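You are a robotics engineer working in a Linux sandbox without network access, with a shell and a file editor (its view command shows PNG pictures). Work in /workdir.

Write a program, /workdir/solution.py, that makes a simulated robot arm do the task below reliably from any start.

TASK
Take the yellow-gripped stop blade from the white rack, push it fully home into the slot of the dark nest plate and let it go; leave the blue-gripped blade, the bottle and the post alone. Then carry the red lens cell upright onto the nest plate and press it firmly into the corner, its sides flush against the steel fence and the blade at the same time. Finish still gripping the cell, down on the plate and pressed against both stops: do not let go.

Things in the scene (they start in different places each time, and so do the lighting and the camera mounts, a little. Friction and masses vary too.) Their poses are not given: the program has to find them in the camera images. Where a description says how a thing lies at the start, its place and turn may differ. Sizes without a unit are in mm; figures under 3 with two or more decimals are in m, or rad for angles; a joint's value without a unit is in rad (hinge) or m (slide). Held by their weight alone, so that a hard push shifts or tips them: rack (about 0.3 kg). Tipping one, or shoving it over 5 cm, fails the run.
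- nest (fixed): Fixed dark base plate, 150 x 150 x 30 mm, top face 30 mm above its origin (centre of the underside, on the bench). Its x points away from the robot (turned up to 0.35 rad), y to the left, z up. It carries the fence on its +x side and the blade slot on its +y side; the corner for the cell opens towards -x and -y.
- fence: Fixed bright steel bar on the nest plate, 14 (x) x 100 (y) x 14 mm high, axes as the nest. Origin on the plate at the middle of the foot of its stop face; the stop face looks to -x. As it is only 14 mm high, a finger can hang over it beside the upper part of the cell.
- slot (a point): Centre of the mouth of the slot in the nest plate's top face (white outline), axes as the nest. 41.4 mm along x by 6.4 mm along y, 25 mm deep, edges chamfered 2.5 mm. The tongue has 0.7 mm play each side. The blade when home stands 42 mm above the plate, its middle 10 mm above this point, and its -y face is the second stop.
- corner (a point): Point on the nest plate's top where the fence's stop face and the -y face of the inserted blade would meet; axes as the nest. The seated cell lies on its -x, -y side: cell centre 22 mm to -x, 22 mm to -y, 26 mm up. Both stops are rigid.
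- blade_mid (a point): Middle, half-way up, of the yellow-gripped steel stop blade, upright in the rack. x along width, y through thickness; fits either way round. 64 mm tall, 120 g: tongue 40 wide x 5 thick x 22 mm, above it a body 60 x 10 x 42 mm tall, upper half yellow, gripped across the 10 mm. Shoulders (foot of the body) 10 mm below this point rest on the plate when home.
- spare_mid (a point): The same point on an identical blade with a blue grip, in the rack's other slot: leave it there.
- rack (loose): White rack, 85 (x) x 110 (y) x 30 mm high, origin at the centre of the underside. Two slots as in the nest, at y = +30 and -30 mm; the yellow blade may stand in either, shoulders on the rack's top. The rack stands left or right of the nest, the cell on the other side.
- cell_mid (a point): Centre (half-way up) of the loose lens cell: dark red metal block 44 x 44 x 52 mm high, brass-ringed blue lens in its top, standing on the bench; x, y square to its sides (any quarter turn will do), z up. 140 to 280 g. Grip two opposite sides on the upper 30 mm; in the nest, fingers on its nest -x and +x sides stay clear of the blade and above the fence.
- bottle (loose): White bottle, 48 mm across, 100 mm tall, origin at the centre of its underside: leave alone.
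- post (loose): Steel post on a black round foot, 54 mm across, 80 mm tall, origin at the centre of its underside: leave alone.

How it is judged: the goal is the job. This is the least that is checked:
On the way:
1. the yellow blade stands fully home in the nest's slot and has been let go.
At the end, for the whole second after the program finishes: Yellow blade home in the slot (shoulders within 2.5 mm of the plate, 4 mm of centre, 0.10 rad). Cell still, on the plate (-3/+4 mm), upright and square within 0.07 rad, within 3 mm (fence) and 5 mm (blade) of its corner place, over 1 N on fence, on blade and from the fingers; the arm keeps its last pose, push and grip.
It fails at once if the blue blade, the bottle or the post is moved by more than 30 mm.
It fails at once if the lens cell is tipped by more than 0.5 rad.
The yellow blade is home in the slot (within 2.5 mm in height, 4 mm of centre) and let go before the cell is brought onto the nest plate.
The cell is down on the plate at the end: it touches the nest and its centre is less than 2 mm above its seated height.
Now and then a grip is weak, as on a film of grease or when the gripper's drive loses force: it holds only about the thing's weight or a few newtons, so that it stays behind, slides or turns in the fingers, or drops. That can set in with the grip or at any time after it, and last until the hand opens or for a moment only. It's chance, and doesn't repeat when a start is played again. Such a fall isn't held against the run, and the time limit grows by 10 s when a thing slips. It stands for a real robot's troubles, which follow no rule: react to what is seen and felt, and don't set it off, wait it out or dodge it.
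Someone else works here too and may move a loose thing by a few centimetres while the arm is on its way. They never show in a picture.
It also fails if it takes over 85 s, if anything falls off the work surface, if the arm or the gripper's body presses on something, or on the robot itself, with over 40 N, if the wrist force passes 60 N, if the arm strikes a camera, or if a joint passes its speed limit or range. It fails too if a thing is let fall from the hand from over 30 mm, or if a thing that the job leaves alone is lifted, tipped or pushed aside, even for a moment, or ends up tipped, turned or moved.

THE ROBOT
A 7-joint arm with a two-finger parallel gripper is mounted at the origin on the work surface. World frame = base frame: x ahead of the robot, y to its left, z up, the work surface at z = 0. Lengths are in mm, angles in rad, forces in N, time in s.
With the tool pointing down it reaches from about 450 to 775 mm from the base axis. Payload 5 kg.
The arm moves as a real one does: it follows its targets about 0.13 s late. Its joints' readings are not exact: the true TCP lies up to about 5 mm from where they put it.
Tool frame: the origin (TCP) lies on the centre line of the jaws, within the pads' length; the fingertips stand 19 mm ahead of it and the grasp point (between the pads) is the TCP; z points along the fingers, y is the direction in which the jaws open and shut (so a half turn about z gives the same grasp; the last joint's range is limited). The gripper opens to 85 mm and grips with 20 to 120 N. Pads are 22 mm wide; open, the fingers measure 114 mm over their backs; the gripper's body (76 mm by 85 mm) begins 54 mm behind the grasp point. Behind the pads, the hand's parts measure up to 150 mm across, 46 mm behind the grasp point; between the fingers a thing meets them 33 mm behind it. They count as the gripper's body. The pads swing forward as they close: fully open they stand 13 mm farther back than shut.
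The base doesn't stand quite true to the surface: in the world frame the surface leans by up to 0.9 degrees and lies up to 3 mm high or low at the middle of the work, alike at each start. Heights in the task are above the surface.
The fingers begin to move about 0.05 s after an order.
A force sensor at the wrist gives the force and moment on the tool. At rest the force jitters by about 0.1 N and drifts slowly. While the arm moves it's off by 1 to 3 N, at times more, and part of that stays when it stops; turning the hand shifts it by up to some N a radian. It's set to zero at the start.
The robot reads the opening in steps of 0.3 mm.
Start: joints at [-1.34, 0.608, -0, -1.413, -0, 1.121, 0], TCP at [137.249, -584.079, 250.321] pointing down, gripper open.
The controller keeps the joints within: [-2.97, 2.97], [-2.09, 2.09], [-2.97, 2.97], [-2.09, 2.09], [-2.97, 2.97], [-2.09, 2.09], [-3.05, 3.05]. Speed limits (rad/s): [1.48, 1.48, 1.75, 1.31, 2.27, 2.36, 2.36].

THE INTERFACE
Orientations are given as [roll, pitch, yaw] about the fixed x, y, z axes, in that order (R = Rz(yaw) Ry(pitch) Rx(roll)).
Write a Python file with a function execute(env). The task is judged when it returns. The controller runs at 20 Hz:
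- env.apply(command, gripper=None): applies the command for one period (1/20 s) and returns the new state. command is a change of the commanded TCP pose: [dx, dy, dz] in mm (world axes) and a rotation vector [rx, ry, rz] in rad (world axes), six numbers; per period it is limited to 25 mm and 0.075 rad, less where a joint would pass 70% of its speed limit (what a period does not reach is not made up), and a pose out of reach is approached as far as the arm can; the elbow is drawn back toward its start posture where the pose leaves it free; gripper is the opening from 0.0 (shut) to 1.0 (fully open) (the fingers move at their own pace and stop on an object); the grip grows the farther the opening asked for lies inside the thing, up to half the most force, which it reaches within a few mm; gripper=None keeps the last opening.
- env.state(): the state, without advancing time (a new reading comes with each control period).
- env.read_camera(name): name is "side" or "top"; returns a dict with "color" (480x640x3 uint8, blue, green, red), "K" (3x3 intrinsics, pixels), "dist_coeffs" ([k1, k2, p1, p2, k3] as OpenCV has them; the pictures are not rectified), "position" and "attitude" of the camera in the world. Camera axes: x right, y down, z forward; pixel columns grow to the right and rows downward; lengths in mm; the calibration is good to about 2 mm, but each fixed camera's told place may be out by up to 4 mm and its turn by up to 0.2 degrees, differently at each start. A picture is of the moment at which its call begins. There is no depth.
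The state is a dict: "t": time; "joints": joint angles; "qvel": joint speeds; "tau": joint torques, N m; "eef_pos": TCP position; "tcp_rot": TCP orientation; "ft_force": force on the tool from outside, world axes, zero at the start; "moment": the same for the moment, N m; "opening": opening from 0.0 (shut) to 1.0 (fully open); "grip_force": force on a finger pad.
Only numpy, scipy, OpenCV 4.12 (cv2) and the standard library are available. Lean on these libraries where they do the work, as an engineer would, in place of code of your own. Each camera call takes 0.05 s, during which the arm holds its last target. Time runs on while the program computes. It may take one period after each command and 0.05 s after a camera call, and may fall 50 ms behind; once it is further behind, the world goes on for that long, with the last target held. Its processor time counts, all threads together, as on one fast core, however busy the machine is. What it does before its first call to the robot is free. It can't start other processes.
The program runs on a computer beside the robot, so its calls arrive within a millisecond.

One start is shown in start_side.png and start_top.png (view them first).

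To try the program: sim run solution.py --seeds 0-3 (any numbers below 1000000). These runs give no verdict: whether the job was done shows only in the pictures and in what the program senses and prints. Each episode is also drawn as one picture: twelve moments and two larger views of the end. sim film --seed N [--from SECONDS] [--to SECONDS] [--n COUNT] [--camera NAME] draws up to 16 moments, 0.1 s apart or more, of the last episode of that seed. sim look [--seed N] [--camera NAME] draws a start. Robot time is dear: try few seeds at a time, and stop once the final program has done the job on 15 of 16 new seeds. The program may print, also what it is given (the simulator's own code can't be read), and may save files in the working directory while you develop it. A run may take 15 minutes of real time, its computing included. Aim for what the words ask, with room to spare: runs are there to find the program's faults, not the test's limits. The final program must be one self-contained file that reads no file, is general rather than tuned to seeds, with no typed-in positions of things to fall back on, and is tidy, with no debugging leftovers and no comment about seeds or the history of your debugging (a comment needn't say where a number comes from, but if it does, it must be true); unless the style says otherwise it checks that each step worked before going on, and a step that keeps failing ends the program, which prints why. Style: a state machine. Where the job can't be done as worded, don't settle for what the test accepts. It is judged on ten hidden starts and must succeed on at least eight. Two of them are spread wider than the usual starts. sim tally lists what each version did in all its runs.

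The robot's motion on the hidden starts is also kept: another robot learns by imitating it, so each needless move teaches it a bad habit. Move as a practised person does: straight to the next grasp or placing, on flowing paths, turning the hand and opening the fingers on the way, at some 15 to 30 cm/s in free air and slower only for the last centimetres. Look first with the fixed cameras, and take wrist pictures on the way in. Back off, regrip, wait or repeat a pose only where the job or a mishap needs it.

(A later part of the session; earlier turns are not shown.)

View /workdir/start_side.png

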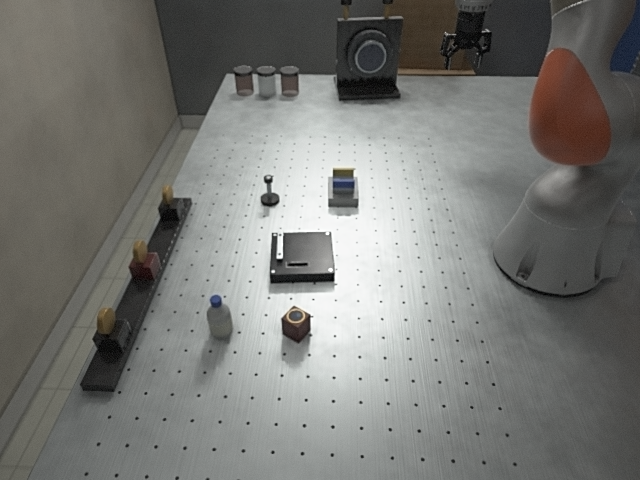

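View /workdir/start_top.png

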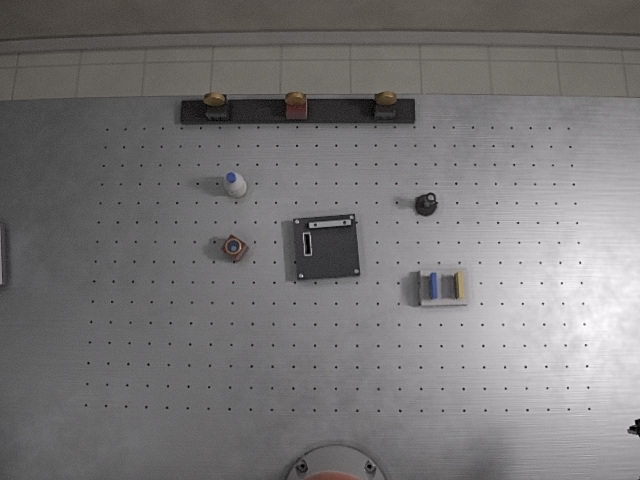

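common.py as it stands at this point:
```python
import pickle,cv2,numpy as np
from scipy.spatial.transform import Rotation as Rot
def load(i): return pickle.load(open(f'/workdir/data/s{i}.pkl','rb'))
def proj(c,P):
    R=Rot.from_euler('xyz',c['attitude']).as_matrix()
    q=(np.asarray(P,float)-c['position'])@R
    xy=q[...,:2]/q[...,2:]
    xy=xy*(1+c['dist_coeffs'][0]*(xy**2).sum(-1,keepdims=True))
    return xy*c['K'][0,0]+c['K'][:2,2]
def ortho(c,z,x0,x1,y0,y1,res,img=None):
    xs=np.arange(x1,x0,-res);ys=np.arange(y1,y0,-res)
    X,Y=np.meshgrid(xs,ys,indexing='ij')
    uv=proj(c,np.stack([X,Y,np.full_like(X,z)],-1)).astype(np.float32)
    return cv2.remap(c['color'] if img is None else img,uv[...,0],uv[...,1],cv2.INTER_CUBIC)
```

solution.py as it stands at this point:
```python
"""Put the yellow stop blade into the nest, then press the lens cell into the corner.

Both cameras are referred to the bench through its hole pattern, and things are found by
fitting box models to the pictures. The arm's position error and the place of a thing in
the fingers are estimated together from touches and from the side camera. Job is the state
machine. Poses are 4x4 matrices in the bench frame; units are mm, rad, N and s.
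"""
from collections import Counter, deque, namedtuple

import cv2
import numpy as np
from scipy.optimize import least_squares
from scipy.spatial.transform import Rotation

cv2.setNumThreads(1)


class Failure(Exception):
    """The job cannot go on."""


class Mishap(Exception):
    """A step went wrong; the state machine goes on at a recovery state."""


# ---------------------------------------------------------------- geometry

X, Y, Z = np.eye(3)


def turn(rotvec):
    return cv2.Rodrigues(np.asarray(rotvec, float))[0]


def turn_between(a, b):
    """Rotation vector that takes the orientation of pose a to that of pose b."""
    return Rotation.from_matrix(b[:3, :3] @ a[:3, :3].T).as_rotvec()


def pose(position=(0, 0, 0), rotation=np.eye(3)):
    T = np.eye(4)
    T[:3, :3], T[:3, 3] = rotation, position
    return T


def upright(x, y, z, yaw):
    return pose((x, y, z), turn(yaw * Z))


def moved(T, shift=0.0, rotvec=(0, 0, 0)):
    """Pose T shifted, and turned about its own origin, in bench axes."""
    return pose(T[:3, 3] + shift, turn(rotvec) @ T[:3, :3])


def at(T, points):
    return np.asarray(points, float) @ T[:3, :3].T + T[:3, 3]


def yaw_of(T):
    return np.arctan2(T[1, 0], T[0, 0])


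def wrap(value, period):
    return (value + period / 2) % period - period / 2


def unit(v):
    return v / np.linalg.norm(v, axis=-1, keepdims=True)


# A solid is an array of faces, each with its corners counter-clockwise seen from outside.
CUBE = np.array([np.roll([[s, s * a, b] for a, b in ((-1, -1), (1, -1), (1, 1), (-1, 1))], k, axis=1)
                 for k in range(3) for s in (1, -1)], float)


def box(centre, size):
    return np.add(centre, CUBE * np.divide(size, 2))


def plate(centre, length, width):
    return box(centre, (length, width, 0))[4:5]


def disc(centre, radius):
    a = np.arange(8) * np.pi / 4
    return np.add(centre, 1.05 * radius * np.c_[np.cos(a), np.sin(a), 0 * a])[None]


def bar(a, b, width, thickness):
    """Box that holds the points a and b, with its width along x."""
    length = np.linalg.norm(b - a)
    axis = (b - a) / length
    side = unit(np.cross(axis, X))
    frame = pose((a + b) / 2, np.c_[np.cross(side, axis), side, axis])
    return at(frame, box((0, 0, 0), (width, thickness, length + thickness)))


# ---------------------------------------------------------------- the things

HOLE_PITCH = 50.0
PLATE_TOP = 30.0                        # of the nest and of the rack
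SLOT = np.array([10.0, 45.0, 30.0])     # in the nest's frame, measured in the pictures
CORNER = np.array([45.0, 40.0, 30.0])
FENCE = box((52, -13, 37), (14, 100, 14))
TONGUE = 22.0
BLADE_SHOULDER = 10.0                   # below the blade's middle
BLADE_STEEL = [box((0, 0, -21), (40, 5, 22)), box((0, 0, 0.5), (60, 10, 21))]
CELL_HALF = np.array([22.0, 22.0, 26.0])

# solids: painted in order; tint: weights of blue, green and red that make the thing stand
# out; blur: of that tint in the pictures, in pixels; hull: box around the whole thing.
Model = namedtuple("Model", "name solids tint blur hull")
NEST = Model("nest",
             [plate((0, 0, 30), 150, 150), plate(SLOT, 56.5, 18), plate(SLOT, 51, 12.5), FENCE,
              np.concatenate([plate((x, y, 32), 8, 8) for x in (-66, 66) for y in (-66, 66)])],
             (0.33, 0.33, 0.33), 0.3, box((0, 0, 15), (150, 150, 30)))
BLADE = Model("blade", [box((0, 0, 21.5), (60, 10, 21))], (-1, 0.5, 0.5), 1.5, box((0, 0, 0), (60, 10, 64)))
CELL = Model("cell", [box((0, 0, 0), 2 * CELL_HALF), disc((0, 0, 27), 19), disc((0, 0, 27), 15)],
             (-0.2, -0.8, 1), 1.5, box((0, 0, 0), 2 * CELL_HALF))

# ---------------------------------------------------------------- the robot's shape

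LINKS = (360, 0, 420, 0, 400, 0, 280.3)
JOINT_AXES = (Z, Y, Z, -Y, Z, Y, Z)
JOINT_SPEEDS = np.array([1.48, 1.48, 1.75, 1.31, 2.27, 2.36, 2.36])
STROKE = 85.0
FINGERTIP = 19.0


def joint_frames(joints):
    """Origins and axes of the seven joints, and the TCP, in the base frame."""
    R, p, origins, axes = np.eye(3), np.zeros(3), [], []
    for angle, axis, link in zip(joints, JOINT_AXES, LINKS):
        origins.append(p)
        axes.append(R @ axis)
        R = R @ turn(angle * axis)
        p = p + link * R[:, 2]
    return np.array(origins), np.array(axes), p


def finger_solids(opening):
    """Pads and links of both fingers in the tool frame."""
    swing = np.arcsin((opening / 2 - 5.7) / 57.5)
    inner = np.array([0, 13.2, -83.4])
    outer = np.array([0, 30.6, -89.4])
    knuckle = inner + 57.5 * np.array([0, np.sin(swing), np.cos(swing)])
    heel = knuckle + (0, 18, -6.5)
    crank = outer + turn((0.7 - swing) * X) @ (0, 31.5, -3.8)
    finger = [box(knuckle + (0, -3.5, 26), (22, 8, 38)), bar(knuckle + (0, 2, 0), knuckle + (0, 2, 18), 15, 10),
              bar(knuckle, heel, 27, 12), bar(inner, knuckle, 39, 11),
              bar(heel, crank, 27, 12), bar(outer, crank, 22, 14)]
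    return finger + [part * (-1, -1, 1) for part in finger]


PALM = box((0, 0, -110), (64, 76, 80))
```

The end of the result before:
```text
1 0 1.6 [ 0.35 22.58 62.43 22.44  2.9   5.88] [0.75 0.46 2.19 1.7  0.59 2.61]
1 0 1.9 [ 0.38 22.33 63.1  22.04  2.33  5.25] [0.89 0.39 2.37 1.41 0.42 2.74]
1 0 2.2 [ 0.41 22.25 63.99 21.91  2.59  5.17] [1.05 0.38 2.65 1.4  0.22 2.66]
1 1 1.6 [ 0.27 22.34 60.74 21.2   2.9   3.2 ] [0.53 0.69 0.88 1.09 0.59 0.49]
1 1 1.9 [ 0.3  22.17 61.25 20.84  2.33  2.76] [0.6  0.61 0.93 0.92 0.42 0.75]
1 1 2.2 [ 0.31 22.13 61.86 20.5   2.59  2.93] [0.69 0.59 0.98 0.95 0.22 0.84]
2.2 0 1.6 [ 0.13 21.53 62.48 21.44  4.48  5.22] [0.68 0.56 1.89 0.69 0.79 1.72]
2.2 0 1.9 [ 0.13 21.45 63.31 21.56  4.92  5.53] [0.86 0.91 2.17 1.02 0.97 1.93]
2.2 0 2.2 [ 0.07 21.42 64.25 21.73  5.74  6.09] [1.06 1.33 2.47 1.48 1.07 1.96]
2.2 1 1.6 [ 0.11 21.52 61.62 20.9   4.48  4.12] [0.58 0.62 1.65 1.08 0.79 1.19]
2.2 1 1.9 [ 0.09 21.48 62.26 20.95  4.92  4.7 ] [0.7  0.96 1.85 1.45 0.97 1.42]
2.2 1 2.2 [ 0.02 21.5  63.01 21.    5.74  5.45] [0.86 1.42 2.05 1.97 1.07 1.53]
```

```bash
cd /workdir; cat > solution.py <<'E'
"""Put the yellow stop blade into the nest, then press the lens cell into the corner.

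Both cameras are referred to the bench through its hole pattern, and things are found by
fitting box models to the pictures. The arm's position error and the place of a thing in
the fingers are estimated together from touches and from the side camera. Job is the state
machine. Poses are 4x4 matrices in the bench frame; units are mm, rad, N and s.
"""
from collections import Counter, deque, namedtuple

import cv2
import numpy as np
from scipy.linalg import null_space
from scipy.optimize import least_squares
from scipy.spatial.transform import Rotation

cv2.setNumThreads(1)


class Failure(Exception):
    """The job cannot go on."""


class Mishap(Exception):
    """A step went wrong, and the job goes on at the state `recovery`."""

    def __init__(self, reason, recovery):
        super().__init__(reason)
        self.recovery = recovery


# ---------------------------------------------------------------- geometry

X, Y, Z = np.eye(3)
norm = np.linalg.norm


def turn(rotvec):
    return cv2.Rodrigues(np.asarray(rotvec, float))[0]


def turn_between(a, b):
    """Rotation vector that takes the orientation of pose a to that of pose b."""
    return Rotation.from_matrix(b[:3, :3] @ a[:3, :3].T).as_rotvec()


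def pose(position=(0, 0, 0), rotation=np.eye(3)):
    T = np.eye(4)
    T[:3, :3], T[:3, 3] = rotation, position
    return T


def upright(position, yaw):
    return pose(position, turn(yaw * Z))


def moved(T, shift=0.0, rotvec=(0, 0, 0)):
    """Pose T shifted, and turned about its own origin, in bench axes."""
    return pose(T[:3, 3] + shift, turn(rotvec) @ T[:3, :3])


def at(T, points):
    return np.asarray(points, float) @ T[:3, :3].T + T[:3, 3]


def apart(a, b):
    """Horizontal distance between two poses."""
    return norm(a[:2, 3] - b[:2, 3])


def yaw_of(T):
    return np.arctan2(T[1, 0], T[0, 0])


def wrap(value, period):
    return (value + period / 2) % period - period / 2


def unit(v):
    return v / norm(v, axis=-1, keepdims=True)


def capped(v, limit):
    return v * min(1.0, limit / (norm(v) + 1e-9))


# A solid is an array of faces, each with its corners counter-clockwise seen from outside.
CUBE = np.array([np.roll([[s, s * a, b] for a, b in ((-1, -1), (1, -1), (1, 1), (-1, 1))], k, axis=1)
                 for k in range(3) for s in (1, -1)], float)


def box(centre, size):
    return np.add(centre, CUBE * np.divide(size, 2))


def plate(centre, length, width):
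    return box(centre, (length, width, 0))[4:5]


def disc(centre, radius):
    a = np.arange(8) * np.pi / 4
    return np.add(centre, 1.05 * radius * np.c_[np.cos(a), np.sin(a), 0 * a])[None]


def bar(a, b, width, thickness):
    """Box from point a to point b, both in the y-z plane, with its width along x."""
    axis = unit(b - a)
    frame = pose((a + b) / 2, np.c_[X, (0, axis[2], -axis[1]), axis])
    return at(frame, box((0, 0, 0), (width, thickness, norm(b - a) + thickness / 2)))


def bounds(solid):
    return solid.min((0, 1)), solid.max((0, 1))


def top_points(solid):
    """Points at most 12 mm apart on the top of a box."""
    low, high = bounds(solid)
    x, y = np.meshgrid(*(np.linspace(a, b, int((b - a) / 12) + 2) for a, b in zip(low[:2], high[:2])))
    return np.c_[x.ravel(), y.ravel(), np.full(x.size, high[2])]


# ---------------------------------------------------------------- the things

HOLE_PITCH = 50.0
PLATE_TOP = 30.0                        # of the nest and of the rack
SLOT = np.array([10.0, 45.0, 30.0])     # in the nest's frame, measured in the pictures
CORNER = np.array([45.0, 40.0, 30.0])
FENCE = box((52, -13, 37), (14, 100, 14))
TONGUE = 22.0
BLADE_SHOULDER = 10.0                   # below the blade's middle
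RACK_PITCH = 60.0
CELL_HALF = np.array([22.0, 22.0, 26.0])


def grey(bgr):
    return bgr.mean(-1)


def yellow(bgr):
    return np.maximum(np.minimum(bgr[..., 1], bgr[..., 2]) - bgr[..., 0], 0)


def red(bgr):
    return bgr[..., 2] - 1.15 * bgr[..., 1] + 0.15 * bgr[..., 0]


def blue(bgr):
    return bgr[..., 0] - np.maximum(bgr[..., 1], bgr[..., 2])


# solids: what shows in the tint, back to front; blur: of that tint in the pictures, in
# pixels; hull: a box around the whole thing.
Model = namedtuple("Model", "name solids tint blur hull")
NEST = Model("nest",
             [plate((0, 0, 30), 150, 150), plate(SLOT, 56.5, 18), plate(SLOT, 51, 12.5), FENCE,
              np.concatenate([plate((x, y, 32), 8, 8) for x in (-66, 66) for y in (-66, 66)])],
             grey, 0.4, box((0, 0, 15), (150, 150, 30)))
BLADE = Model("blade", [box((0, 0, 22), (61, 10, 21))], yellow, 1.85, box((0, 0, 0), (60, 10, 64)))
CELL = Model("cell", [box((0, 0, 0), 2 * CELL_HALF), disc((0, 0, 27), 15)], red, 1.85,
             box((0, 0, 0), 2 * CELL_HALF))

# ---------------------------------------------------------------- the robot's shape

LINKS = (360, 0, 420, 0, 400, 0, 280.2)
JOINT_AXES = (Z, Y, Z, -Y, Z, Y, Z)
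JOINT_SPEEDS = np.array([1.48, 1.48, 1.75, 1.31, 2.27, 2.36, 2.36])
STROKE = 85.0
FINGERTIP = 19.0
DOWN = np.diag([1.0, -1.0, -1.0])


def joint_frames(joints):
    """Origins and axes of the seven joints, and the TCP, in the base frame."""
    R, p, origins, axes = np.eye(3), np.zeros(3), [], []
    for angle, axis, link in zip(joints, JOINT_AXES, LINKS):
        origins.append(p)
        axes.append(R @ axis)
        R = R @ turn(angle * axis)
        p = p + link * R[:, 2]
    return np.array(origins), np.array(axes), p


def hand_solids(opening):
    """Pads, finger links and palm in the tool frame."""
    swing = np.arcsin((opening / 2 - 5.7) / 57.5)
    inner, outer = np.array([0, 13.2, -83.4]), np.array([0, 30.6, -89.4])
    knuckle = inner + 57.5 * np.array([0, np.sin(swing), np.cos(swing)])
    heel = knuckle + (0, 18, -6.5)
    crank = outer + turn((0.7 - swing) * X) @ (0, 31.5, -3.8)
    finger = [box(knuckle + (0, -3.5, 25), (22, 7, 38)), bar(knuckle, knuckle + (0, 0, 18), 15, 10),
              bar(knuckle, heel, 25, 10), bar(inner, knuckle, 36, 10),
              bar(heel, crank, 22, 11), bar(outer, crank, 20, 12)]
    return finger + [part * (-1, -1, 1) for part in finger] + [box((0, 0, -95), (36, 70, 50))]


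# ---------------------------------------------------------------- cameras

class Camera:
    """A fixed camera: first as told in the base frame, then referred to the bench."""

    def __init__(self, shot):
        self.K, self.distortion = shot["K"], shot["dist_coeffs"]
        self.focal = self.K[0, 0]
        self.pose = pose(shot["position"], Rotation.from_euler("xyz", shot["attitude"]).as_matrix())
        self.holes = self.find_holes(shot["color"])
        if len(self.holes) < 40:
            raise Failure("a camera does not see the bench")
        u, v = np.minimum(self.holes + 3, (639, 479)).astype(int).T
        bench = shot["color"][v, u].astype(float)
        bench = bench[bench.max(1) < 245].mean(0)
        self.white_balance = (bench.mean() / bench).astype(np.float32)

    def find_holes(self, image):
        shade = cv2.cvtColor(image, cv2.COLOR_BGR2GRAY)
        around = cv2.medianBlur(shade, 7).astype(np.float32)
        dip = cv2.GaussianBlur((around - shade) / (around + 10), (0, 0), 0.8) - 0.1
        _, labels, stats, _ = cv2.connectedComponentsWithStats((dip > 0).astype(np.uint8))
        v, u = np.nonzero(labels)
        label, weight = labels[v, u], dip[v, u]
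        pixels = np.c_[np.bincount(label, weight * u), np.bincount(label, weight * v)]
        pixels /= np.bincount(label, weight)[:, None] + 1e-9
        pixels = pixels[(stats[:, 4] >= 3) & (stats[:, 2:4].max(1) <= 6)]
        x, y, _ = self.on_level(pixels, 0).T
        return pixels[(x > 150) & (x < 900) & (abs(y) < 600)]

    def grid_phase(self):
        xy = self.on_level(self.holes, 0)[:, :2]
        angles = np.angle(np.exp(2j * np.pi * xy / HOLE_PITCH).mean(0))
        return np.r_[angles / (2 * np.pi) * HOLE_PITCH, 0]

    def refer_to_bench(self, phase):
        """Find the camera's pose over the hole grid; returns the bench's pose in the base frame."""
        told = self.pose
        for tolerance in (20, 6, 2.5, 1.5):
            seen = self.on_level(self.holes, 0)
            grid = np.round((seen - phase) / HOLE_PITCH) * HOLE_PITCH + phase
            good = norm(seen - grid, axis=1) < tolerance
            if good.sum() < 30:
                raise Failure("the bench's holes do not fit a grid")
            _, rotvec, shift = cv2.solvePnP(grid[good], self.holes[good], self.K, self.distortion)
            self.pose = np.linalg.inv(pose(shift.ravel(), turn(rotvec)))
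        return told @ np.linalg.inv(self.pose)

    @property
    def centre(self):
        return self.pose[:3, 3]

    def rays(self, pixels):
        xy = cv2.undistortPoints(np.asarray(pixels, float).reshape(-1, 1, 2), self.K, self.distortion)[:, 0]
        return unit(np.c_[xy, np.ones(len(xy))] @ self.pose[:3, :3].T)

    def on_level(self, pixels, z):
        rays = self.rays(pixels)
        return self.centre + rays * (z - self.centre[2]) / rays[:, 2:]

    def project(self, points):
        q = (np.reshape(points, (-1, 3)) - self.centre) @ self.pose[:3, :3]
        xy = q[:, :2] / q[:, 2:]
        xy *= 1 + self.distortion[0] * np.minimum((xy ** 2).sum(1, keepdims=True), 2)
        return xy * self.focal + self.K[:2, 2]

    def pixels_across(self, size, point):
        return size * self.focal / ((point - self.centre) @ self.pose[:3, 2])

    def cover(self, rays, solid):
        """Share of each ray's pixel that each face turned to the camera covers."""
        corners = solid - self.centre
        edges = np.cross(np.roll(corners, -1, 1), corners)
        edges = unit(edges[(edges[:, 0] * corners[:, 2]).sum(1) > 0])
        inside = np.tanh(1.7 * self.focal * edges @ rays.T)
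        half = inside.shape[1] // 2
        return np.maximum((inside[:, :half] + inside[:, half:]) / 2, 0).prod(1)


def fill_hull(image, pixels):
    cv2.fillConvexPoly(image, cv2.convexHull(np.round(pixels * 8).astype(np.int32)), 1, shift=3)


class Picture:
    """An image, and what stood in front of things when it was taken."""

    def __init__(self, camera, image, screens, balls):
        self.camera, self.screens = camera, screens
        self.image = image * camera.white_balance
        self.arm = np.zeros(image.shape[:2], np.uint8)
        for (centre, radius), (u, v) in zip(balls, camera.project([centre for centre, _ in balls])):
            cv2.circle(self.arm, (int(u), int(v)), int(camera.pixels_across(radius, centre)), 1, -1)

    def region(self, points):
        """Mask of the hull of the points, without the arm."""
        mask = np.zeros_like(self.arm)
        fill_hull(mask, self.camera.project(points))
        return mask > self.arm

    def blob(self, tint, region, size):
        """Outline, in pixels, of the strongest spot of a tint that is `size` pixels across."""
        u, v, w, h = cv2.boundingRect(region.astype(np.uint8))
        if min(w, h) < 3:
            return None
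        image = self.image[v:v + h, u:u + w]
        strength = cv2.GaussianBlur(tint(image) * region[v:v + h, u:u + w], (0, 0), 1)
        peak = cv2.minMaxLoc(cv2.GaussianBlur(strength, (0, 0), size / 6))[3]
        near = cv2.circle(np.zeros((h, w), np.uint8), peak, int(1.1 * size), 1, -1)
        strength *= near
        if strength.max() < 5:
            return None
        return cv2.convexHull(cv2.findNonZero((strength > 0.45 * strength.max()).astype(np.uint8))) + (u, v)


class Patch:
    """The pixels of a picture around a thing, and the thing's likeness in them."""
    FINE = 3

    def __init__(self, picture, model, T):
        self.camera, self.model = picture.camera, model
        corners = self.camera.project(np.concatenate([at(T, s).reshape(-1, 3) for s in model.solids]))
        margin = int(2 + 2 * model.blur)
        low = np.clip(corners.min(0) - margin, 0, (637, 477)).astype(int)
        high = np.clip(corners.max(0) + margin + 2, low + 2, (640, 480)).astype(int)
        u, v = np.arange(low[0], high[0]), np.arange(low[1], high[1])
        window = np.s_[low[1]:high[1], low[0]:high[0]]
        self.shape = len(v), len(u)
        pixels = np.dstack(np.meshgrid(u, v)).reshape(-1, 2)
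        self.rays = self.camera.rays(pixels)
        self.ramps = np.c_[np.ones(len(pixels)), (pixels - pixels.mean(0)) / 50].T
        self.blurs = [np.exp(-0.5 * ((a - a[:, None]) / model.blur) ** 2) for a in (v, u)]
        self.blurs = [b / b.sum(1, keepdims=True) for b in self.blurs]
        near = np.zeros(self.shape, np.uint8)
        fill_hull(near, corners - low)
        near = cv2.dilate(near, cv2.getStructuringElement(cv2.MORPH_ELLIPSE, (2 * margin + 1,) * 2))
        self.used = (near > picture.arm[window]).ravel()
        self.values = model.tint(picture.image[window]).ravel()[self.used]
        self.clear = 1 - self.screened(picture.screens, T, low)
        outline = self.camera.cover(self.rays, at(T, model.solids[0])).sum(0)
        self.visible = (outline * self.clear)[self.used].sum() / (outline.sum() + 1)
        self.strength = 0.0

    def screened(self, screens, T, origin):
        """Share of each pixel hidden by solids on the camera's side of the thing."""
        towards = self.camera.centre - T[:3, 3]
        steep = towards[2] > 2 * norm(towards[:2])
        if self.model is BLADE and not steep:
            normal = T[:3, 1] * np.sign(T[:3, 1] @ towards)
        else:
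            normal = unit(towards * (1, 1, steep))
        fine = np.zeros(np.multiply(self.shape, self.FINE), np.float32)
        for solid in screens:
            if (solid.mean((0, 1)) - T[:3, 3]) @ normal > 0:
                fill_hull(fine, (self.camera.project(solid) - origin + 0.5) * self.FINE - 0.5)
        return cv2.resize(fine, self.shape[::-1], interpolation=cv2.INTER_AREA).ravel()

    def residuals(self, T):
        """Likeness at pose T minus picture. Each solid has a free shade, its faces differ little."""
        layers, stiffness = np.zeros((0, len(self.rays))), []
        for solid in self.model.solids:
            faces = self.camera.cover(self.rays, at(T, solid)) * self.clear
            whole = faces.sum(0, keepdims=True)
            layers = np.vstack([layers * (1 - whole), whole, faces])
            stiffness += [0.01] + [2.0] * len(faces)
        layers = (self.blurs[0] @ layers.reshape(-1, *self.shape) @ self.blurs[1].T).reshape(len(layers), -1)
        basis = np.vstack([layers, self.ramps])[:, self.used]
        shades = np.linalg.solve(basis @ basis.T + np.diag(stiffness + [0.01, 1, 1]), basis @ self.values)
        self.strength = shades[0]
        return shades @ basis - self.values


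Fit = namedtuple("Fit", "pose score")
ON_A_LEVEL = np.array([[1, 0, 0, 0, 0, 0], [0, 1, 0, 0, 0, 0], [0, 0, 0, 0, 0, 0.03]])
MIN_VISIBLE = 0.25
GOOD_FIT = 0.8


def fit(pictures, model, guess, freedoms=ON_A_LEVEL):
    """Best pose near the guess, along the given twists; None if the thing would be hidden.

    The score is the share of the pixels' variance that the model explains."""
    T, score = guess, 0.0
    for _ in range(3):
        patches = [p for p in (Patch(picture, model, T) for picture in pictures) if p.visible > MIN_VISIBLE]
        if not patches:
            return None if T is guess else Fit(T, 0.0)
        spreads = [norm(p.values - p.values.mean()) + 1 for p in patches]

        def placed(amounts, start=T):
            twist = amounts @ freedoms
            return moved(start, twist[:3], twist[3:])

        def residuals(amounts):
            return np.concatenate([p.residuals(placed(amounts)) / s for p, s in zip(patches, spreads)]
                                  + [amounts * 0.002])

        best = least_squares(residuals, np.zeros(len(freedoms)), x_scale=4.0, ftol=0.01, max_nfev=8)
        T, score = placed(best.x), 1 - 2 * best.cost / len(patches)
        if model is not NEST and min(p.strength for p in patches) < 5:
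            return Fit(T, 0.0)
        if norm(best.x) < 4:
            break
    return Fit(T, score)


def workspace(z):
    """Corners of the part of the bench that the arm can work on, at height z."""
    return [(r * np.cos(a), r * np.sin(a), z) for r in (430, 860) for a in np.linspace(-1.05, 1.05, 9)]


def surroundings(T, reach):
    return plate(T[:3, 3], 2 * reach, 2 * reach)


def search(picture, model, height, area):
    """Fit of a thing that stands upright somewhere in the area with its middle at this height."""
    camera = picture.camera
    lift = model.solids[0][..., 2].mean() * Z
    area = np.reshape(area, (-1, 3)) + lift
    outline = picture.blob(model.tint, picture.region(area), camera.pixels_across(60, area.mean(0)))
    if outline is None:
        return Fit(None, 0.0)
    points = camera.on_level(outline, height + lift[2])
    (x, y), (length, width), degrees = cv2.minAreaRect(points[:, :2].astype(np.float32))
    if model is BLADE:
        yaws = [wrap(np.radians(degrees + 90 * (width > length)), np.pi)]
    else:
        yaws = [0.0, np.pi / 4]
    fits = [fit([picture], model, upright((x, y, height), yaw)) for yaw in yaws]
    return max(filter(None, fits), key=lambda f: f.score, default=Fit(None, 0.0))


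def darkness(picture, span):
    """How much darker each pixel is than the bench around it, for dark spots under `span` pixels."""
    shade = cv2.medianBlur(grey(picture.image), 5)
    return 1 - shade / cv2.morphologyEx(shade + 1, cv2.MORPH_CLOSE, np.ones((span, span)))


def find_nest(top):
    dark = ((darkness(top, 91) > 0.4) & top.region(workspace(PLATE_TOP))).astype(np.uint8)
    dark = cv2.morphologyEx(dark, cv2.MORPH_OPEN, np.ones((3, 3)))
    outlines = cv2.findContours(dark, cv2.RETR_EXTERNAL, cv2.CHAIN_APPROX_SIMPLE)[0]
    if not outlines:
        raise Failure("the nest is not in sight")
    dark = cv2.drawContours(0 * dark, [max(outlines, key=cv2.contourArea)], 0, 1, -1)
    dark = cv2.morphologyEx(dark, cv2.MORPH_OPEN, cv2.getStructuringElement(cv2.MORPH_ELLIPSE, (25, 25)))
    if not dark.any():
        raise Failure("the nest is not in sight")
    points = top.camera.on_level(cv2.convexHull(cv2.findNonZero(dark)), PLATE_TOP)
    (x, y), _, degrees = cv2.minAreaRect(points[:, :2].astype(np.float32))
    found = fit([top], NEST, upright((x, y, 0), wrap(np.radians(degrees), np.pi / 2)))
    if found is None or found.score < GOOD_FIT:
        raise Failure("the nest's pose is unclear")
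    return found.pose


def find_bystanders(top, known):
    """Places of the bottle (by its blue cap) and the post (by its dark foot), at their tops."""
    region = top.region(workspace(0))
    for solid in known:
        region &= ~top.region(solid)
    places = []
    for strength, blur, seen_at, height in ((blue(top.image), 2, 100, 100), (darkness(top, 41), 5, 20, 80)):
        peak = cv2.minMaxLoc(cv2.GaussianBlur(strength * region, (0, 0), blur))[3]
        places.append(np.r_[top.camera.on_level(peak, seen_at)[0, :2], height])
    return places


# ---------------------------------------------------------------- the arm

DT = 0.05
CRUISE, NEAR_SPEED, ACCELERATION, TURN_SPEED = 270.0, 110.0, 700.0, 1.0


class Arm:
    """Commands and readings in the bench frame, as the joints' readings have it."""

    def __init__(self, env, bench):
        self.env, self.bench, self.to_bench = env, bench, np.linalg.inv(bench)
        self.history = deque(maxlen=3)
        self.read(env.state())
        self.target = self.pose
        self.asked = STROKE

    def read(self, state):
        axes = self.to_bench[:3, :3]
        self.time, self.joints, self.grip_force = state["t"], state["joints"], state["grip_force"]
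        self.pose = self.to_bench @ pose(state["eef_pos"], Rotation.from_euler("xyz", state["tcp_rot"]).as_matrix())
        self.force, self.moment = axes @ state["ft_force"], axes @ state["moment"]
        self.opening = min(state["opening"], 1.0) * STROKE
        self.history.append((self.force, self.moment))

    def steady(self):
        """Force and moment, averaged over the last periods."""
        return np.mean(self.history, axis=0)

    def step(self, target=None, opening=None):
        """One period towards the target, no farther than the controller would follow."""
        target = self.target if target is None else target
        self.asked = self.asked if opening is None else opening
        shift, rotvec = target[:3, 3] - self.target[:3, 3], turn_between(self.target, target)
        command = np.r_[self.bench[:3, :3] @ shift, self.bench[:3, :3] @ rotvec]
        origins, axes, tcp = joint_frames(self.joints)
        jacobian = np.vstack([np.cross(axes, tcp - origins).T, axes.T])
        load = np.max(abs(np.linalg.pinv(jacobian) @ command) / (0.6 * JOINT_SPEEDS * DT))
        share = 1 / max(1.0, load, norm(shift) / 24, norm(rotvec) / 0.072)
        self.target = moved(self.target, share * shift, share * rotvec)
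        self.read(self.env.apply(share * command, gripper=float(np.clip(self.asked / STROKE, 0, 1))))

    def nudge(self, shift, opening=None):
        self.step(moved(self.target, shift), opening)

    def settle(self, tolerance=0.3):
        for _ in range(8):
            if norm(self.target[:3, 3] - self.pose[:3, 3]) < tolerance:
                break
            self.step()

    def glide(self, goal, speed=60.0):
        """A short straight move."""
        start, rotvec = self.target, turn_between(self.target, goal)
        shift = goal[:3, 3] - start[:3, 3]
        periods = 2 + int(1.5 * max(norm(shift) / speed, norm(rotvec) / TURN_SPEED) / DT)
        for u in np.linspace(0, 1, periods + 1)[1:]:
            u = u * u * (3 - 2 * u)
            self.step(moved(start, u * shift, u * rotvec))

    def ease(self, direction, lead):
        """Keep the target no more than `lead` ahead of the hand, which bounds the push."""
        ahead = (self.target[:3, 3] - self.pose[:3, 3]) @ direction
        return -max(ahead - lead, 0) * direction

    def balls(self):
        """Spheres that hold the arm, down to the gripper's body."""
        origins, _, tcp = joint_frames(self.joints)
        base, shoulder, elbow, wrist, tcp = at(self.to_bench, [*origins[[0, 1, 3, 5]], tcp])
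        flange, palm = wrist + 0.4 * (tcp - wrist), wrist + 0.56 * (tcp - wrist)
        limbs = ((base, shoulder, 130, 110), (shoulder, elbow, 110, 110), (elbow, wrist, 110, 100),
                 (wrist, flange, 100, 58), (flange, palm, 58, 42))
        return [(a + u * (b - a), ra + u * (rb - ra)) for a, b, ra, rb in limbs for u in np.linspace(0, 1, 7)]


class Estimate:
    """Kalman filter for the TCP's error and the place of the held thing in the tool frame.

    The error has a part fixed to the bench (from the cameras' mounts) and a part that swings
    with the arm about the base axis (from the joints' readings)."""

    def __init__(self):
        self.x = np.zeros(9)
        self.P = np.diag(np.repeat([2.0, 2.2, 0.0], 3) ** 2)
        self.rotation = np.eye(3)

    @staticmethod
    def gain(reading):
        swing = turn(np.arctan2(reading[1, 3], reading[0, 3]) * Z)
        return np.hstack([np.eye(3), swing, reading[:3, :3]])

    def error(self, reading):
        return self.gain(reading)[:, :6] @ self.x[:6]

    def tool(self, reading):
        return moved(reading, self.error(reading))

    def thing(self, reading):
        return pose(reading[:3, 3] + self.gain(reading) @ self.x, reading[:3, :3] @ self.rotation)

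    def reading_for_tool(self, T):
        return moved(T, -self.error(T))

    def reading_for_thing(self, T):
        R = T[:3, :3] @ self.rotation.T
        return self.reading_for_tool(pose(T[:3, 3] - R @ self.x[6:], R))

    def observe(self, reading, position, directions, sigma):
        """The held thing is at `position`, as far as the given directions go."""
        H = directions @ self.gain(reading)
        K = self.P @ H.T @ np.linalg.inv(H @ self.P @ H.T + sigma ** 2 * np.eye(len(H)))
        self.x = self.x + K @ directions @ (position - self.thing(reading)[:3, 3])
        self.P = self.P - K @ H @ self.P

    def gripped(self, reading, T, rotation):
        """The fingers have closed on a thing at pose T, which centres it between them."""
        self.rotation = rotation
        self.x[6:], self.P[6:], self.P[:, 6:] = 0, 0, 0
        self.P[6:, 6:] = np.diag([50.0, 0.1, 50.0]) ** 2
        self.observe(reading, T[:3, 3], np.eye(3), 0.7)

    def travelled(self):
        self.P[:3, :3] += np.diag([0.6, 0.6, 0.5]) ** 2

    def slipped(self, reading):
        """The thing may have slid along the pads, most likely up or down."""
        along_pads = np.diag([1, 0, 1]) @ reading[:3, :3].T
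        self.P[6:, 6:] += along_pads @ np.diag([3.0, 3.0, 12.0]) ** 2 @ along_pads.T


class Path:
    """Up from the start, across over the obstacles and down to the end, with rounded corners.

    The first `rise` and the last `drop` mm are vertical; the hand turns in between."""
    CLEARANCE = np.array([7.0, 7.0, 12.0])
    MIN_RADIUS = 480.0

    def __init__(self, start, end, rise, drop, obstacles, boxes):
        self.start, self.end, self.rotvec = start, end, turn_between(start, end)
        lowest = max(start[2, 3] + rise + 12 if rise else 0, end[2, 3] + drop + 12)
        for height in lowest + np.arange(0, 130, 8):
            self.lay_out(height, rise, drop)
            if not self.collides(obstacles, boxes):
                break
        self.schedule()

    def lay_out(self, height, rise, drop):
        a, b = self.start[:3, 3], self.end[:3, 3]
        over_a, over_b = np.r_[a[:2], max(height, a[2])], np.r_[b[:2], height]
        via = (over_a + over_b) / 2
        bow = min(self.MIN_RADIUS, norm(a[:2]), norm(b[:2])) - norm(via[:2])
        via[:2] += 2 * max(bow, 0) * unit(via[:2])
        leave = over_a + capped(0.6 * (via - over_a), 70 * (over_a[2] > a[2]))
        arrive = over_b + capped(0.6 * (via - over_b), 70)
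        up, down = a + rise * Z, b + drop * Z
        u = np.linspace(0, 1, 40)[:, None]
        curves = ((a, (a + up) / 2, up), (up, over_a, leave), (leave, via, arrive),
                  (arrive, over_b, down), (down, (down + b) / 2, b))
        points = np.vstack([(1 - u) ** 2 * p + 2 * u * (1 - u) * q + u ** 2 * r for p, q, r in curves])
        length = np.r_[0, np.cumsum(norm(np.diff(points, axis=0), axis=1))]
        self.s = np.linspace(0, length[-1], int(length[-1] / 2) + 5)
        self.points = np.column_stack([np.interp(self.s, length, c) for c in points.T])
        self.across = np.clip((self.s - rise) / (length[-1] - rise - drop), 0, 1)
        self.turned = self.across ** 2 * (3 - 2 * self.across)

    def collides(self, obstacles, boxes):
        free = np.nonzero((self.across > 0) & (self.across < 1))[0][::3]
        rotations = Rotation.from_rotvec(np.outer(self.turned[free], self.rotvec)).as_matrix() @ self.start[:3, :3]
        local = (obstacles - self.points[free, None]) @ rotations
        return any(((local > low - self.CLEARANCE) & (local < high + self.CLEARANCE)).all(-1).any()
                   for low, high in boxes)

    def schedule(self):
        s = self.s
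        curvature = norm(np.gradient(np.gradient(self.points, s, axis=0), s, axis=0), axis=1)
        limit = np.where((self.across > 0) & (self.across < 1), CRUISE, NEAR_SPEED)
        limit = np.minimum(limit, np.sqrt(1.5 * ACCELERATION / (curvature + 1e-9)))
        limit = np.minimum(limit, TURN_SPEED / (norm(self.rotvec) * np.gradient(self.turned, s) + 1e-9))
        limit[[0, -1]] = 0
        speed = np.sqrt((limit ** 2 + 2 * ACCELERATION * abs(s - s[:, None])).min(1))
        self.t = np.r_[0, np.cumsum(2 * np.diff(s) / (speed[1:] + speed[:-1]))]
        self.duration = self.t[-1]
        self.drop_time = self.t[np.argmax(self.across >= 1)]

    def at_time(self, t):
        """The pose at time t, and the share of the way across that is done."""
        position = [np.interp(t, self.t, c) for c in self.points.T]
        turned = np.interp(t, self.t, self.turned)
        return pose(position, turn(turned * self.rotvec) @ self.start[:3, :3]), turned


# ---------------------------------------------------------------- the job

# tool: the TCP's pose in the thing's frame; width: of the thing between the pads;
# opening: of the fingers on the way in.
Grasp = namedtuple("Grasp", "tool width opening")
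BLADE_GRASP = Grasp(pose((0, 0, 26), DOWN), 10.0, 32.0)
CELL_GRASP = Grasp(pose((0, 0, 15), DOWN), 44.0, 68.0)

TIME_LIMIT = 85.0
TRIES = 5
FIRM_GRIP = 30.0
BUMP_FORCE = 12.0
TOUCH_MOMENT = 0.035
LOOK_INTERVAL = 0.3
SLIP_SHIFT, SLIP_TURN = 4.0, 0.1
SLOT_SEARCH = ((0, 0), (0, 3.5), (0, -3.5), (4, 0), (-4, 0), (0, 7), (0, -7), (4, 4), (-4, -4), (4, -4), (-4, 4))
PRESS = np.array([13.0, 13.0, 7.0])     # on the fence, the blade and the plate


class Job:
    """The state machine: each state is a method that returns the next state."""

    def __init__(self, env):
        self.env = env
        self.estimate = Estimate()
        self.cameras, self.arm = {}, None
        self.nest = self.rack = self.home = self.seat = None
        self.bystanders = []
        self.places = {}                # last known pose of each thing when not in the hand
        self.grasp = self.held = self.no_load = None
        self.loose = False              # the held thing has slipped since it was gripped
        self.blade_home = False
        self.deadline = TIME_LIMIT

    def run(self):
        state, visits = self.survey, Counter()
        while state is not None:
            visits[state] += 1
            if visits[state] > TRIES:
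                raise Failure(f"{state.__name__} keeps failing")
            try:
                state = state()
            except Mishap as mishap:
                print(f"{self.arm.time:.1f} s, {state.__name__}: {mishap}")
                state = mishap.recovery

    # ------------------------------------------------------------ seeing

    def picture(self, name, image=None):
        arm = self.arm
        tool = self.estimate.tool(arm.pose)
        screens = [at(tool, solid) for solid in hand_solids(arm.opening)]
        if self.blade_home:
            screens.append(at(self.home, BLADE.hull))
        balls = arm.balls()
        if image is None:
            image = self.env.read_camera(name)["color"]
        return Picture(self.cameras[name], image, screens, balls)

    def best_camera(self, T):
        """The top camera, unless the arm hides pose T from it."""
        eye = self.cameras["top"].centre
        sight = unit(T[:3, 3] - eye)
        hidden = any(norm(np.cross(centre - eye, sight)) < radius + 35 for centre, radius in self.arm.balls())
        return "side" if hidden else "top"

    def watch_place(self, model, recovery):
        """Follow a thing that someone may move while the hand is on its way to it."""
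        known = self.places[model.name]
        picture = self.picture(self.best_camera(known))
        found = fit([picture], model, known)
        if found is None:
            return
        if found.score < GOOD_FIT:
            found = search(picture, model, known[2, 3], surroundings(known, 90))
        if found.score < GOOD_FIT:
            if Patch(picture, model, known).visible > 0.7:
                raise Mishap(f"the {model.name} is no longer where it was", recovery)
        elif apart(found.pose, known) > 4:
            symmetry = np.pi if model is BLADE else np.pi / 2
            yaw = yaw_of(known) + wrap(yaw_of(found.pose) - yaw_of(known), symmetry)
            self.places[model.name] = upright(found.pose[:3, 3], yaw)
            if model is BLADE and apart(known, self.rack) < RACK_PITCH:
                self.rack = self.places[model.name] @ np.linalg.inv(known) @ self.rack

    def watch_held(self):
        """Measure the held thing with the side camera; tells whether it has slipped."""
        model, reading = self.held, self.arm.pose
        picture = self.picture("side")
        expected, jaw = self.estimate.thing(reading), reading[:3, 1]
        across = null_space([expected[:3, 3] - picture.camera.centre]).T
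        freedoms = np.c_[across, np.zeros((2, 3))]
        if model is BLADE:
            freedoms = np.vstack([freedoms, np.r_[0, 0, 0, 0.03 * jaw]])
        found = fit([picture], model, expected, freedoms)
        if found is not None and found.score < GOOD_FIT:
            lower = fit([picture], model, moved(expected, -15 * Z), freedoms)
            found = lower if lower is not None and lower.score > found.score else found
        if found is None or found.score < GOOD_FIT:
            return False
        swing = turn_between(expected, found.pose) @ jaw
        slipped = norm(found.pose[:3, 3] - expected[:3, 3]) > SLIP_SHIFT or abs(swing) > SLIP_TURN
        self.loose |= slipped
        if self.loose:
            self.estimate.slipped(reading)
            self.estimate.rotation = turn(swing * Y) @ self.estimate.rotation
        else:
            centre = model.solids[0].mean((0, 1))
            found = Fit(moved(expected, at(found.pose, centre) - at(expected, centre)), found.score)
        self.estimate.observe(reading, found.pose[:3, 3], across, 1.0 if model is BLADE else 2.5)
        return slipped

    # ------------------------------------------------------------ moving

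    def obstacles(self, without=None):
        """Points on top of everything that stands on the bench."""
        solids = [(self.nest, NEST.hull), (self.nest, FENCE), (self.rack, box((0, 0, 15), (85, 110, 30))),
                  (self.rack, BLADE.hull + (0, RACK_PITCH / 2, PLATE_TOP + BLADE_SHOULDER))]
        solids += [(pose(place), box((0, 0, 0), (100, 100, 0))) for place in self.bystanders]
        solids += [(self.places[m.name], m.hull) for m in (BLADE, CELL) if m is not without]
        return np.vstack([at(T, top_points(solid)) for T, solid in solids])

    def envelope(self, opening):
        """Boxes in the tool frame around the hand and what it holds."""
        boxes = [box((0, 0, -20), (22, opening + 28, 78)), box((0, 0, -65), (40, opening / 2 + 112, 70)),
                 box((0, 0, -130), (80, 88, 152))]
        if self.held:
            boxes.append(at(pose(self.estimate.x[6:], self.estimate.rotation), self.held.hull))
        return [bounds(b) for b in boxes]

    def travel(self, goal, rise, drop, recovery, watch=None, opening=None):
        """Move to goal(), which may change on the way as watch() takes pictures."""
        arm, end = self.arm, goal()
        obstacles = self.obstacles(without=self.held) - self.estimate.error(end)
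        path = Path(arm.target, end, rise, drop, obstacles, self.envelope(opening or arm.opening))
        looks = list(np.arange(path.drop_time - DT, 0.2, -LOOK_INTERVAL)[:8]) if watch else []
        t, pace, owed, calm = 0.0, 1.0, 0.0, arm.steady()[0]
        change, rate, scale = np.zeros(6), np.zeros(6), np.array([1, 1, 1, 120, 120, 120])

        def advance(periods):
            nonlocal t
            t += periods * DT * pace
            T, share = path.at_time(t)
            arm.step(moved(T, share * change[:3], share * change[3:]), opening if share > 0.02 else None)

        while True:
            now = goal()
            left = np.r_[now[:3, 3] - end[:3, 3], turn_between(end, now)] - change
            lag = norm(left * scale)
            if t >= path.duration and lag < 0.5:
                break
            rate += 0.6 * (capped(7 * left * scale, 130) / scale - rate)
            change += rate * DT
            allowed = np.clip((path.drop_time - t) / (0.15 + lag / 130), 0, 1) if lag > 6 else 1.0
            pace = min(allowed, pace + 0.25)
            look = bool(looks) and t + 1.5 * DT * pace >= looks[-1]
            advance(1 + owed + 0.5 * look)
            owed = 0.5 * look       # half of a picture's period is made up before it, half after
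            if norm(arm.force - calm) > BUMP_FORCE:
                arm.glide(moved(arm.pose, 4 * unit(arm.force - calm)), speed=200)
                raise Mishap("bumped into something", recovery)
            try:
                if self.held:
                    self.check_held(recovery)
                if look:
                    looks.pop()
                    watch()
            except Mishap:
                for pace in (0.6 * pace, 0.35 * pace, 0.15 * pace):
                    advance(1)
                raise
        arm.step(goal())
        self.estimate.travelled()

    def check_held(self, recovery):
        if self.arm.opening < self.grasp.width - 4:
            name, self.held = self.held.name, None
            raise Mishap(f"the {name} has left the fingers", recovery)

    def reach(self, model, recovery):
        """Bring the open fingers around a thing."""
        arm, grasp = self.arm, self.grasp

        def goal():
            return self.estimate.reading_for_tool(self.places[model.name] @ grasp.tool)

        depth = bounds(model.hull)[1][2] - grasp.tool[2, 3] + FINGERTIP
        if apart(arm.target, goal()) < (arm.opening - grasp.width) / 2 and arm.target[2, 3] < goal()[2, 3] + depth:
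            arm.step(opening=grasp.opening if model is BLADE else None)
            arm.glide(goal())
        else:
            rise = max(PLATE_TOP + 42 + FINGERTIP + 5 - arm.target[2, 3], 0)
            self.travel(goal, rise, depth + 10, recovery, lambda: self.watch_place(model, recovery), grasp.opening)
        arm.settle(0.6)

    def grip(self, model, recovery):
        """Close the fingers; at the first touch, centre the hand so that the thing is not shoved."""
        arm, width = self.arm, self.grasp.width
        sideways, jaw = arm.pose[:3, 0], arm.pose[:3, 1]
        opening = min(arm.opening, self.grasp.opening) - 3
        for _ in range(2):
            opening -= 1.2
            arm.step(opening=opening)
        self.no_load, calm = arm.steady()
        while opening > width - 1.5:
            opening -= 1.2
            arm.step(opening=opening)
            touch = (calm - arm.moment) @ sideways
            if abs(touch) > TOUCH_MOMENT:
                offset = np.sign(touch) * max(arm.opening + 0.5 - width, 0) / 2
                arm.nudge(0.7 * offset * jaw, arm.opening)
                arm.nudge(0.3 * offset * jaw)
                for opening in np.linspace(arm.opening, width - 0.5, 2 + int(abs(offset) / 1.5))[1:]:
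                    arm.step(opening=opening)
                break
            calm += 0.3 * (arm.moment - calm)
        for _ in range(6):
            arm.step(opening=0)
            if arm.grip_force > 1.5 * FIRM_GRIP:
                break
        if abs(arm.opening - width) > 3:
            raise Mishap(f"the fingers did not close on the {model.name}", recovery)
        self.held, self.loose = model, False
        if arm.grip_force < FIRM_GRIP:
            self.let_go()
            raise Mishap("the grip is weak", self.grip_blade if model is BLADE else self.grip_cell)
        self.estimate.gripped(arm.pose, self.places[model.name], self.grasp.tool[:3, :3].T)

    def let_go(self):
        arm = self.arm
        self.held = None
        for _ in range(10):
            arm.step(opening=self.grasp.width + 14)
            if arm.opening > self.grasp.width + 8:
                break

    def carry(self, goal, rise, put_back, recovery):
        """Take the held thing to a pose; if it slips while still over its place, put it back."""
        origin = self.arm.pose

        def watch():
            weak = self.arm.grip_force < FIRM_GRIP
            if (self.watch_held() or weak) and apart(self.arm.target, origin) < 25:
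                raise Mishap(f"the {self.held.name} is slipping", put_back)

        self.travel(lambda: self.estimate.reading_for_thing(goal), rise, 8, recovery, watch)

    def gap(self, T):
        """Height of the held thing over pose T."""
        return self.estimate.thing(self.arm.pose)[2, 3] - T[2, 3]

    def push_down(self, T, recovery):
        """Lower the blade towards pose T, yielding sideways, until it stops or should have."""
        arm, zero = self.arm, self.arm.steady()[0]
        heights = deque(maxlen=5)
        for _ in range(160):
            self.check_held(recovery)
            force, gap = arm.force - zero, self.gap(T)
            heights.append(gap)
            if gap < -3 or (force[2] > 4 and len(heights) == 5 and heights[0] - gap < 0.12):
                break
            side = force * (1, 1, 0)
            give = capped(0.05 * (side - capped(side, 0.8)), 0.5)
            speed = 28 if 5 < gap < TONGUE - 4 or gap > TONGUE + 6 else 11
            if force[2] > 2.5:
                arm.nudge(give - 0.2 * Z + arm.ease(-Z, 0.2))
            else:
                arm.nudge(give - speed * DT * Z)
        return arm.force[2] - zero[2] > 4

    def insert(self, T, recovery):
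        """Put the held blade's tongue into the slot in which it stands at pose T, and let go."""
        arm = self.arm
        for dx, dy in SLOT_SEARCH:
            aim = T @ pose((dx, dy, TONGUE + 3))
            if self.gap(T) > TONGUE - 6:
                arm.glide(self.estimate.reading_for_thing(aim))
            stopped = self.push_down(T, recovery)
            if stopped and abs(self.gap(T)) < 2.5 and not self.loose:
                self.estimate.observe(arm.pose, T[:3, 3], np.eye(3), 0.6)
                break
            if stopped and abs(self.gap(T) - TONGUE) < 3 and not self.loose:
                self.estimate.observe(arm.pose, T[:3, 3] + TONGUE * Z, Z[None], 0.4)
            arm.nudge(arm.ease(-Z, 0))
            self.watch_held()
            if self.gap(T) < TONGUE - 8:
                break
            print(f"{arm.time:.1f} s: the tongue missed the slot")
            arm.glide(moved(arm.target, max(TONGUE + 2 - self.gap(T), 2) * Z))
        else:
            raise Failure("the blade does not go into the slot")
        self.places[BLADE.name] = T
        self.let_go()

    def push_until(self, axis, limit, zero, holding):
        """Move the cell along a nest axis until it meets a stop, keeping the forces in `holding`."""
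        arm, axes = self.arm, self.nest[:3, :3] * (1, 1, -1)
        felt = 0
        while felt < 2:
            self.check_held(self.find_cell)
            if (self.estimate.thing(arm.pose)[:3, 3] - self.seat[:3, 3]) @ axes[:, axis] > limit:
                raise Mishap("the cell gives way in the fingers", self.regrip_cell)
            push = (zero - arm.force) @ axes
            step = np.where(holding > 0, np.clip(0.008 * (holding - push), -0.3, 0.1), 0)
            touching = push[axis] > 3 + 0.5 * np.maximum(np.delete(push, axis), 0).sum()
            felt = felt + 1 if touching else 0
            step[axis] = 0 if touching else 7 * DT
            arm.nudge(axes @ step + (arm.ease(axes[:, axis], 0.25) if touching else 0))

    # ------------------------------------------------------------ states

    def survey(self):
        shots = {name: self.env.read_camera(name) for name in ("top", "side")}
        self.cameras = {name: Camera(shot) for name, shot in shots.items()}
        phase = self.cameras["top"].grid_phase()
        first, second = (camera.refer_to_bench(phase) for camera in self.cameras.values())
        halfway = moved(first, (second[:3, 3] - first[:3, 3]) / 2, turn_between(first, second) / 2)
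        self.arm = Arm(self.env, halfway)
        top = self.picture("top", shots["top"]["color"])
        self.nest = find_nest(top)
        self.home = self.nest @ pose(SLOT + BLADE_SHOULDER * Z)
        self.seat = self.nest @ pose(CORNER + CELL_HALF * (-1, -1, 1))
        for model, height in ((BLADE, PLATE_TOP + BLADE_SHOULDER), (CELL, CELL_HALF[2])):
            found = search(top, model, height, workspace(height))
            if found.score < GOOD_FIT:
                raise Failure(f"the {model.name} is not in sight")
            self.places[model.name] = found.pose
        blade, cell = self.places[BLADE.name], self.places[CELL.name]
        side = max((1, -1), key=lambda s: blue(top.image[top.region(
            at(blade, BLADE.solids[0] + s * RACK_PITCH * Y))]).sum())
        self.rack = upright(at(blade, side * RACK_PITCH / 2 * Y) * (1, 1, 0), yaw_of(blade) + np.pi * (side < 0))
        self.bystanders = find_bystanders(top, [at(self.nest, 1.15 * NEST.hull), at(cell, 1.5 * CELL.hull),
                                                at(self.rack, box((0, 0, 36), (95, 120, 72)))])
        return self.reach_blade

    def reach_blade(self):
        self.grasp = BLADE_GRASP
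        self.reach(BLADE, self.find_blade)
        return self.grip_blade

    def grip_blade(self):
        self.grip(BLADE, self.find_blade)
        return self.insert_blade if apart(self.places[BLADE.name], self.home) < 8 else self.carry_blade

    def carry_blade(self):
        self.carry(moved(self.home, (TONGUE + 6) * Z), TONGUE + 4, self.return_blade, self.find_blade)
        return self.insert_blade

    def return_blade(self):
        self.insert(self.places[BLADE.name], self.find_blade)
        return self.reach_blade

    def insert_blade(self):
        self.arm.settle(2.0)
        self.watch_held()
        self.insert(self.home, self.find_blade)
        return self.check_blade

    def check_blade(self):
        found = fit([self.picture("side")], BLADE, self.home,
                    np.array([[*self.home[:3, 0], 0, 0, 0], [*Z, 0, 0, 0]]))
        if found is None or found.score < GOOD_FIT or norm(found.pose[:3, 3] - self.home[:3, 3]) > 3:
            raise Mishap("the blade is not home", self.find_blade)
        self.blade_home = True
        return self.reach_cell

    def find_blade(self):
        raise Failure("todo")

    def reach_cell(self):
        """Take the cell by the sides that need the least turning on the way to the nest's x."""
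        cell, hand = self.places[CELL.name], yaw_of(self.arm.target)

        def final(yaw):
            return min((yaw_of(self.nest) + s * np.pi / 2 for s in (1, -1)), key=lambda a: abs(a - yaw))

        yaws = yaw_of(self.nest) + wrap(yaw_of(cell) - yaw_of(self.nest) + np.arange(4) * np.pi / 2, 2 * np.pi)
        yaw = min(yaws, key=lambda a: abs(a - hand) + 1.5 * abs(final(a) - a) + 10 * (abs(a) > 2.2))
        self.places[CELL.name] = upright(cell[:3, 3], yaw)
        self.seat = upright(self.seat[:3, 3], final(yaw))
        self.grasp = CELL_GRASP
        self.reach(CELL, self.find_cell)
        return self.grip_cell

    def grip_cell(self):
        self.grip(CELL, self.find_cell)
        return self.seat_cell if apart(self.places[CELL.name], self.seat) < 12 else self.carry_cell

    def carry_cell(self):
        axes = self.nest[:3, :3]
        self.carry(moved(self.seat, axes @ (-10, -10, 9)), 8, self.return_cell, self.find_cell)
        self.arm.glide(self.estimate.reading_for_thing(moved(self.seat, axes @ (-4, -4, 3))))
        self.arm.settle()
        self.no_load = self.arm.steady()[0]
        return self.seat_cell

    def return_cell(self):
        raise Failure("todo")

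    def find_cell(self):
        raise Failure("todo")

    def regrip_cell(self):
        raise Failure("todo")

    def seat_cell(self):
        """Down on the plate, along to the blade, on to the fence, and press on all three."""
        arm, axes, zero = self.arm, self.nest[:3, :3] * (1, 1, -1), self.no_load
        holding = np.zeros(3)
        for axis in (2, 1, 0):
            self.push_until(axis, 4.0, zero, holding)
            holding[axis] = 3.0
        steady = 0
        for _ in range(60):
            self.check_held(self.find_cell)
            push = (zero - arm.force) @ axes
            steady = steady + 1 if (abs(push - PRESS) < 0.25 * PRESS).all() else 0
            if steady >= 6:
                return None
            arm.nudge(axes @ np.clip((0.015, 0.015, 0.008) * (PRESS - push), -0.3, 0.2))
        raise Mishap("the cell does not hold the push", self.regrip_cell)


def execute(env):
    try:
        Job(env).run()
    except Failure as failure:
        print(f"Stopped: {failure}")
    else:
        print("Done: the blade is home and the cell is pressed into the corner")
E
cat > t4.py <<'E'
import solution as S,numpy as np,time,sys
from common import load
np.set_printoptions(precision=2,suppress=True,linewidth=200)
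class E:
    def __init__(s,d): s.d=d
    def read_camera(s,n): return s.d[n][0]
    def state(s): return s.d['state']
xy=lambda T:np.r_[T[:2,3],np.degrees(S.yaw_of(T))]
for i in range(14):
    j=S.Job(E(load(i)));t=time.process_time();j.survey();t=time.process_time()-t
    o=[]
    for m,T in((S.NEST,j.nest),(S.BLADE,j.places['blade']),(S.CELL,j.places['cell'])):
        p=j.picture('side');t1=time.process_time();f=S.fit([p],m,T);t1=time.process_time()-t1;g=S.fit([j.picture('top')],m,T)
        o+=[xy(f.pose)-xy(T),round(f.score,2),round(g.score,2),int(t1*1000)]
    print(i,round(t,2),*o,[b[:2].round() for b in j.bystanders])
E
OMP_NUM_THREADS=1 python3 t4.py
```

```text
0 0.26 [ 0.07  0.64 -0.31] 0.8 0.83 26 [0.18 1.48 0.49] 0.99 0.99 5 [ 0.77  0.68 -0.32] 0.97 0.95 8 [array([716., 248.]), array([ 741., -210.])]
1 0.16 [0.62 0.41 0.36] 0.75 0.87 25 [-0.01 -1.76 -0.51] 0.99 1.0 7 [-0.11  0.19 -0.17] 0.98 0.99 8 [array([692., 247.]), array([ 747., -235.])]
Traceback (most recent call last):
  File "/workdir/t4.py", line 10, in <module>
    j=S.Job(E(load(i)));t=time.process_time();j.survey();t=time.process_time()-t
                                              ~~~~~~~~^^
  File "/workdir/solution.py", line 973, in survey
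    self.nest = find_nest(top)
                ~~~~~~~~~^^^^^
  File "/workdir/solution.py", line 448, in find_nest
    raise Failure("the nest's pose is unclear")
solution.Failure: the nest's pose is unclear
```

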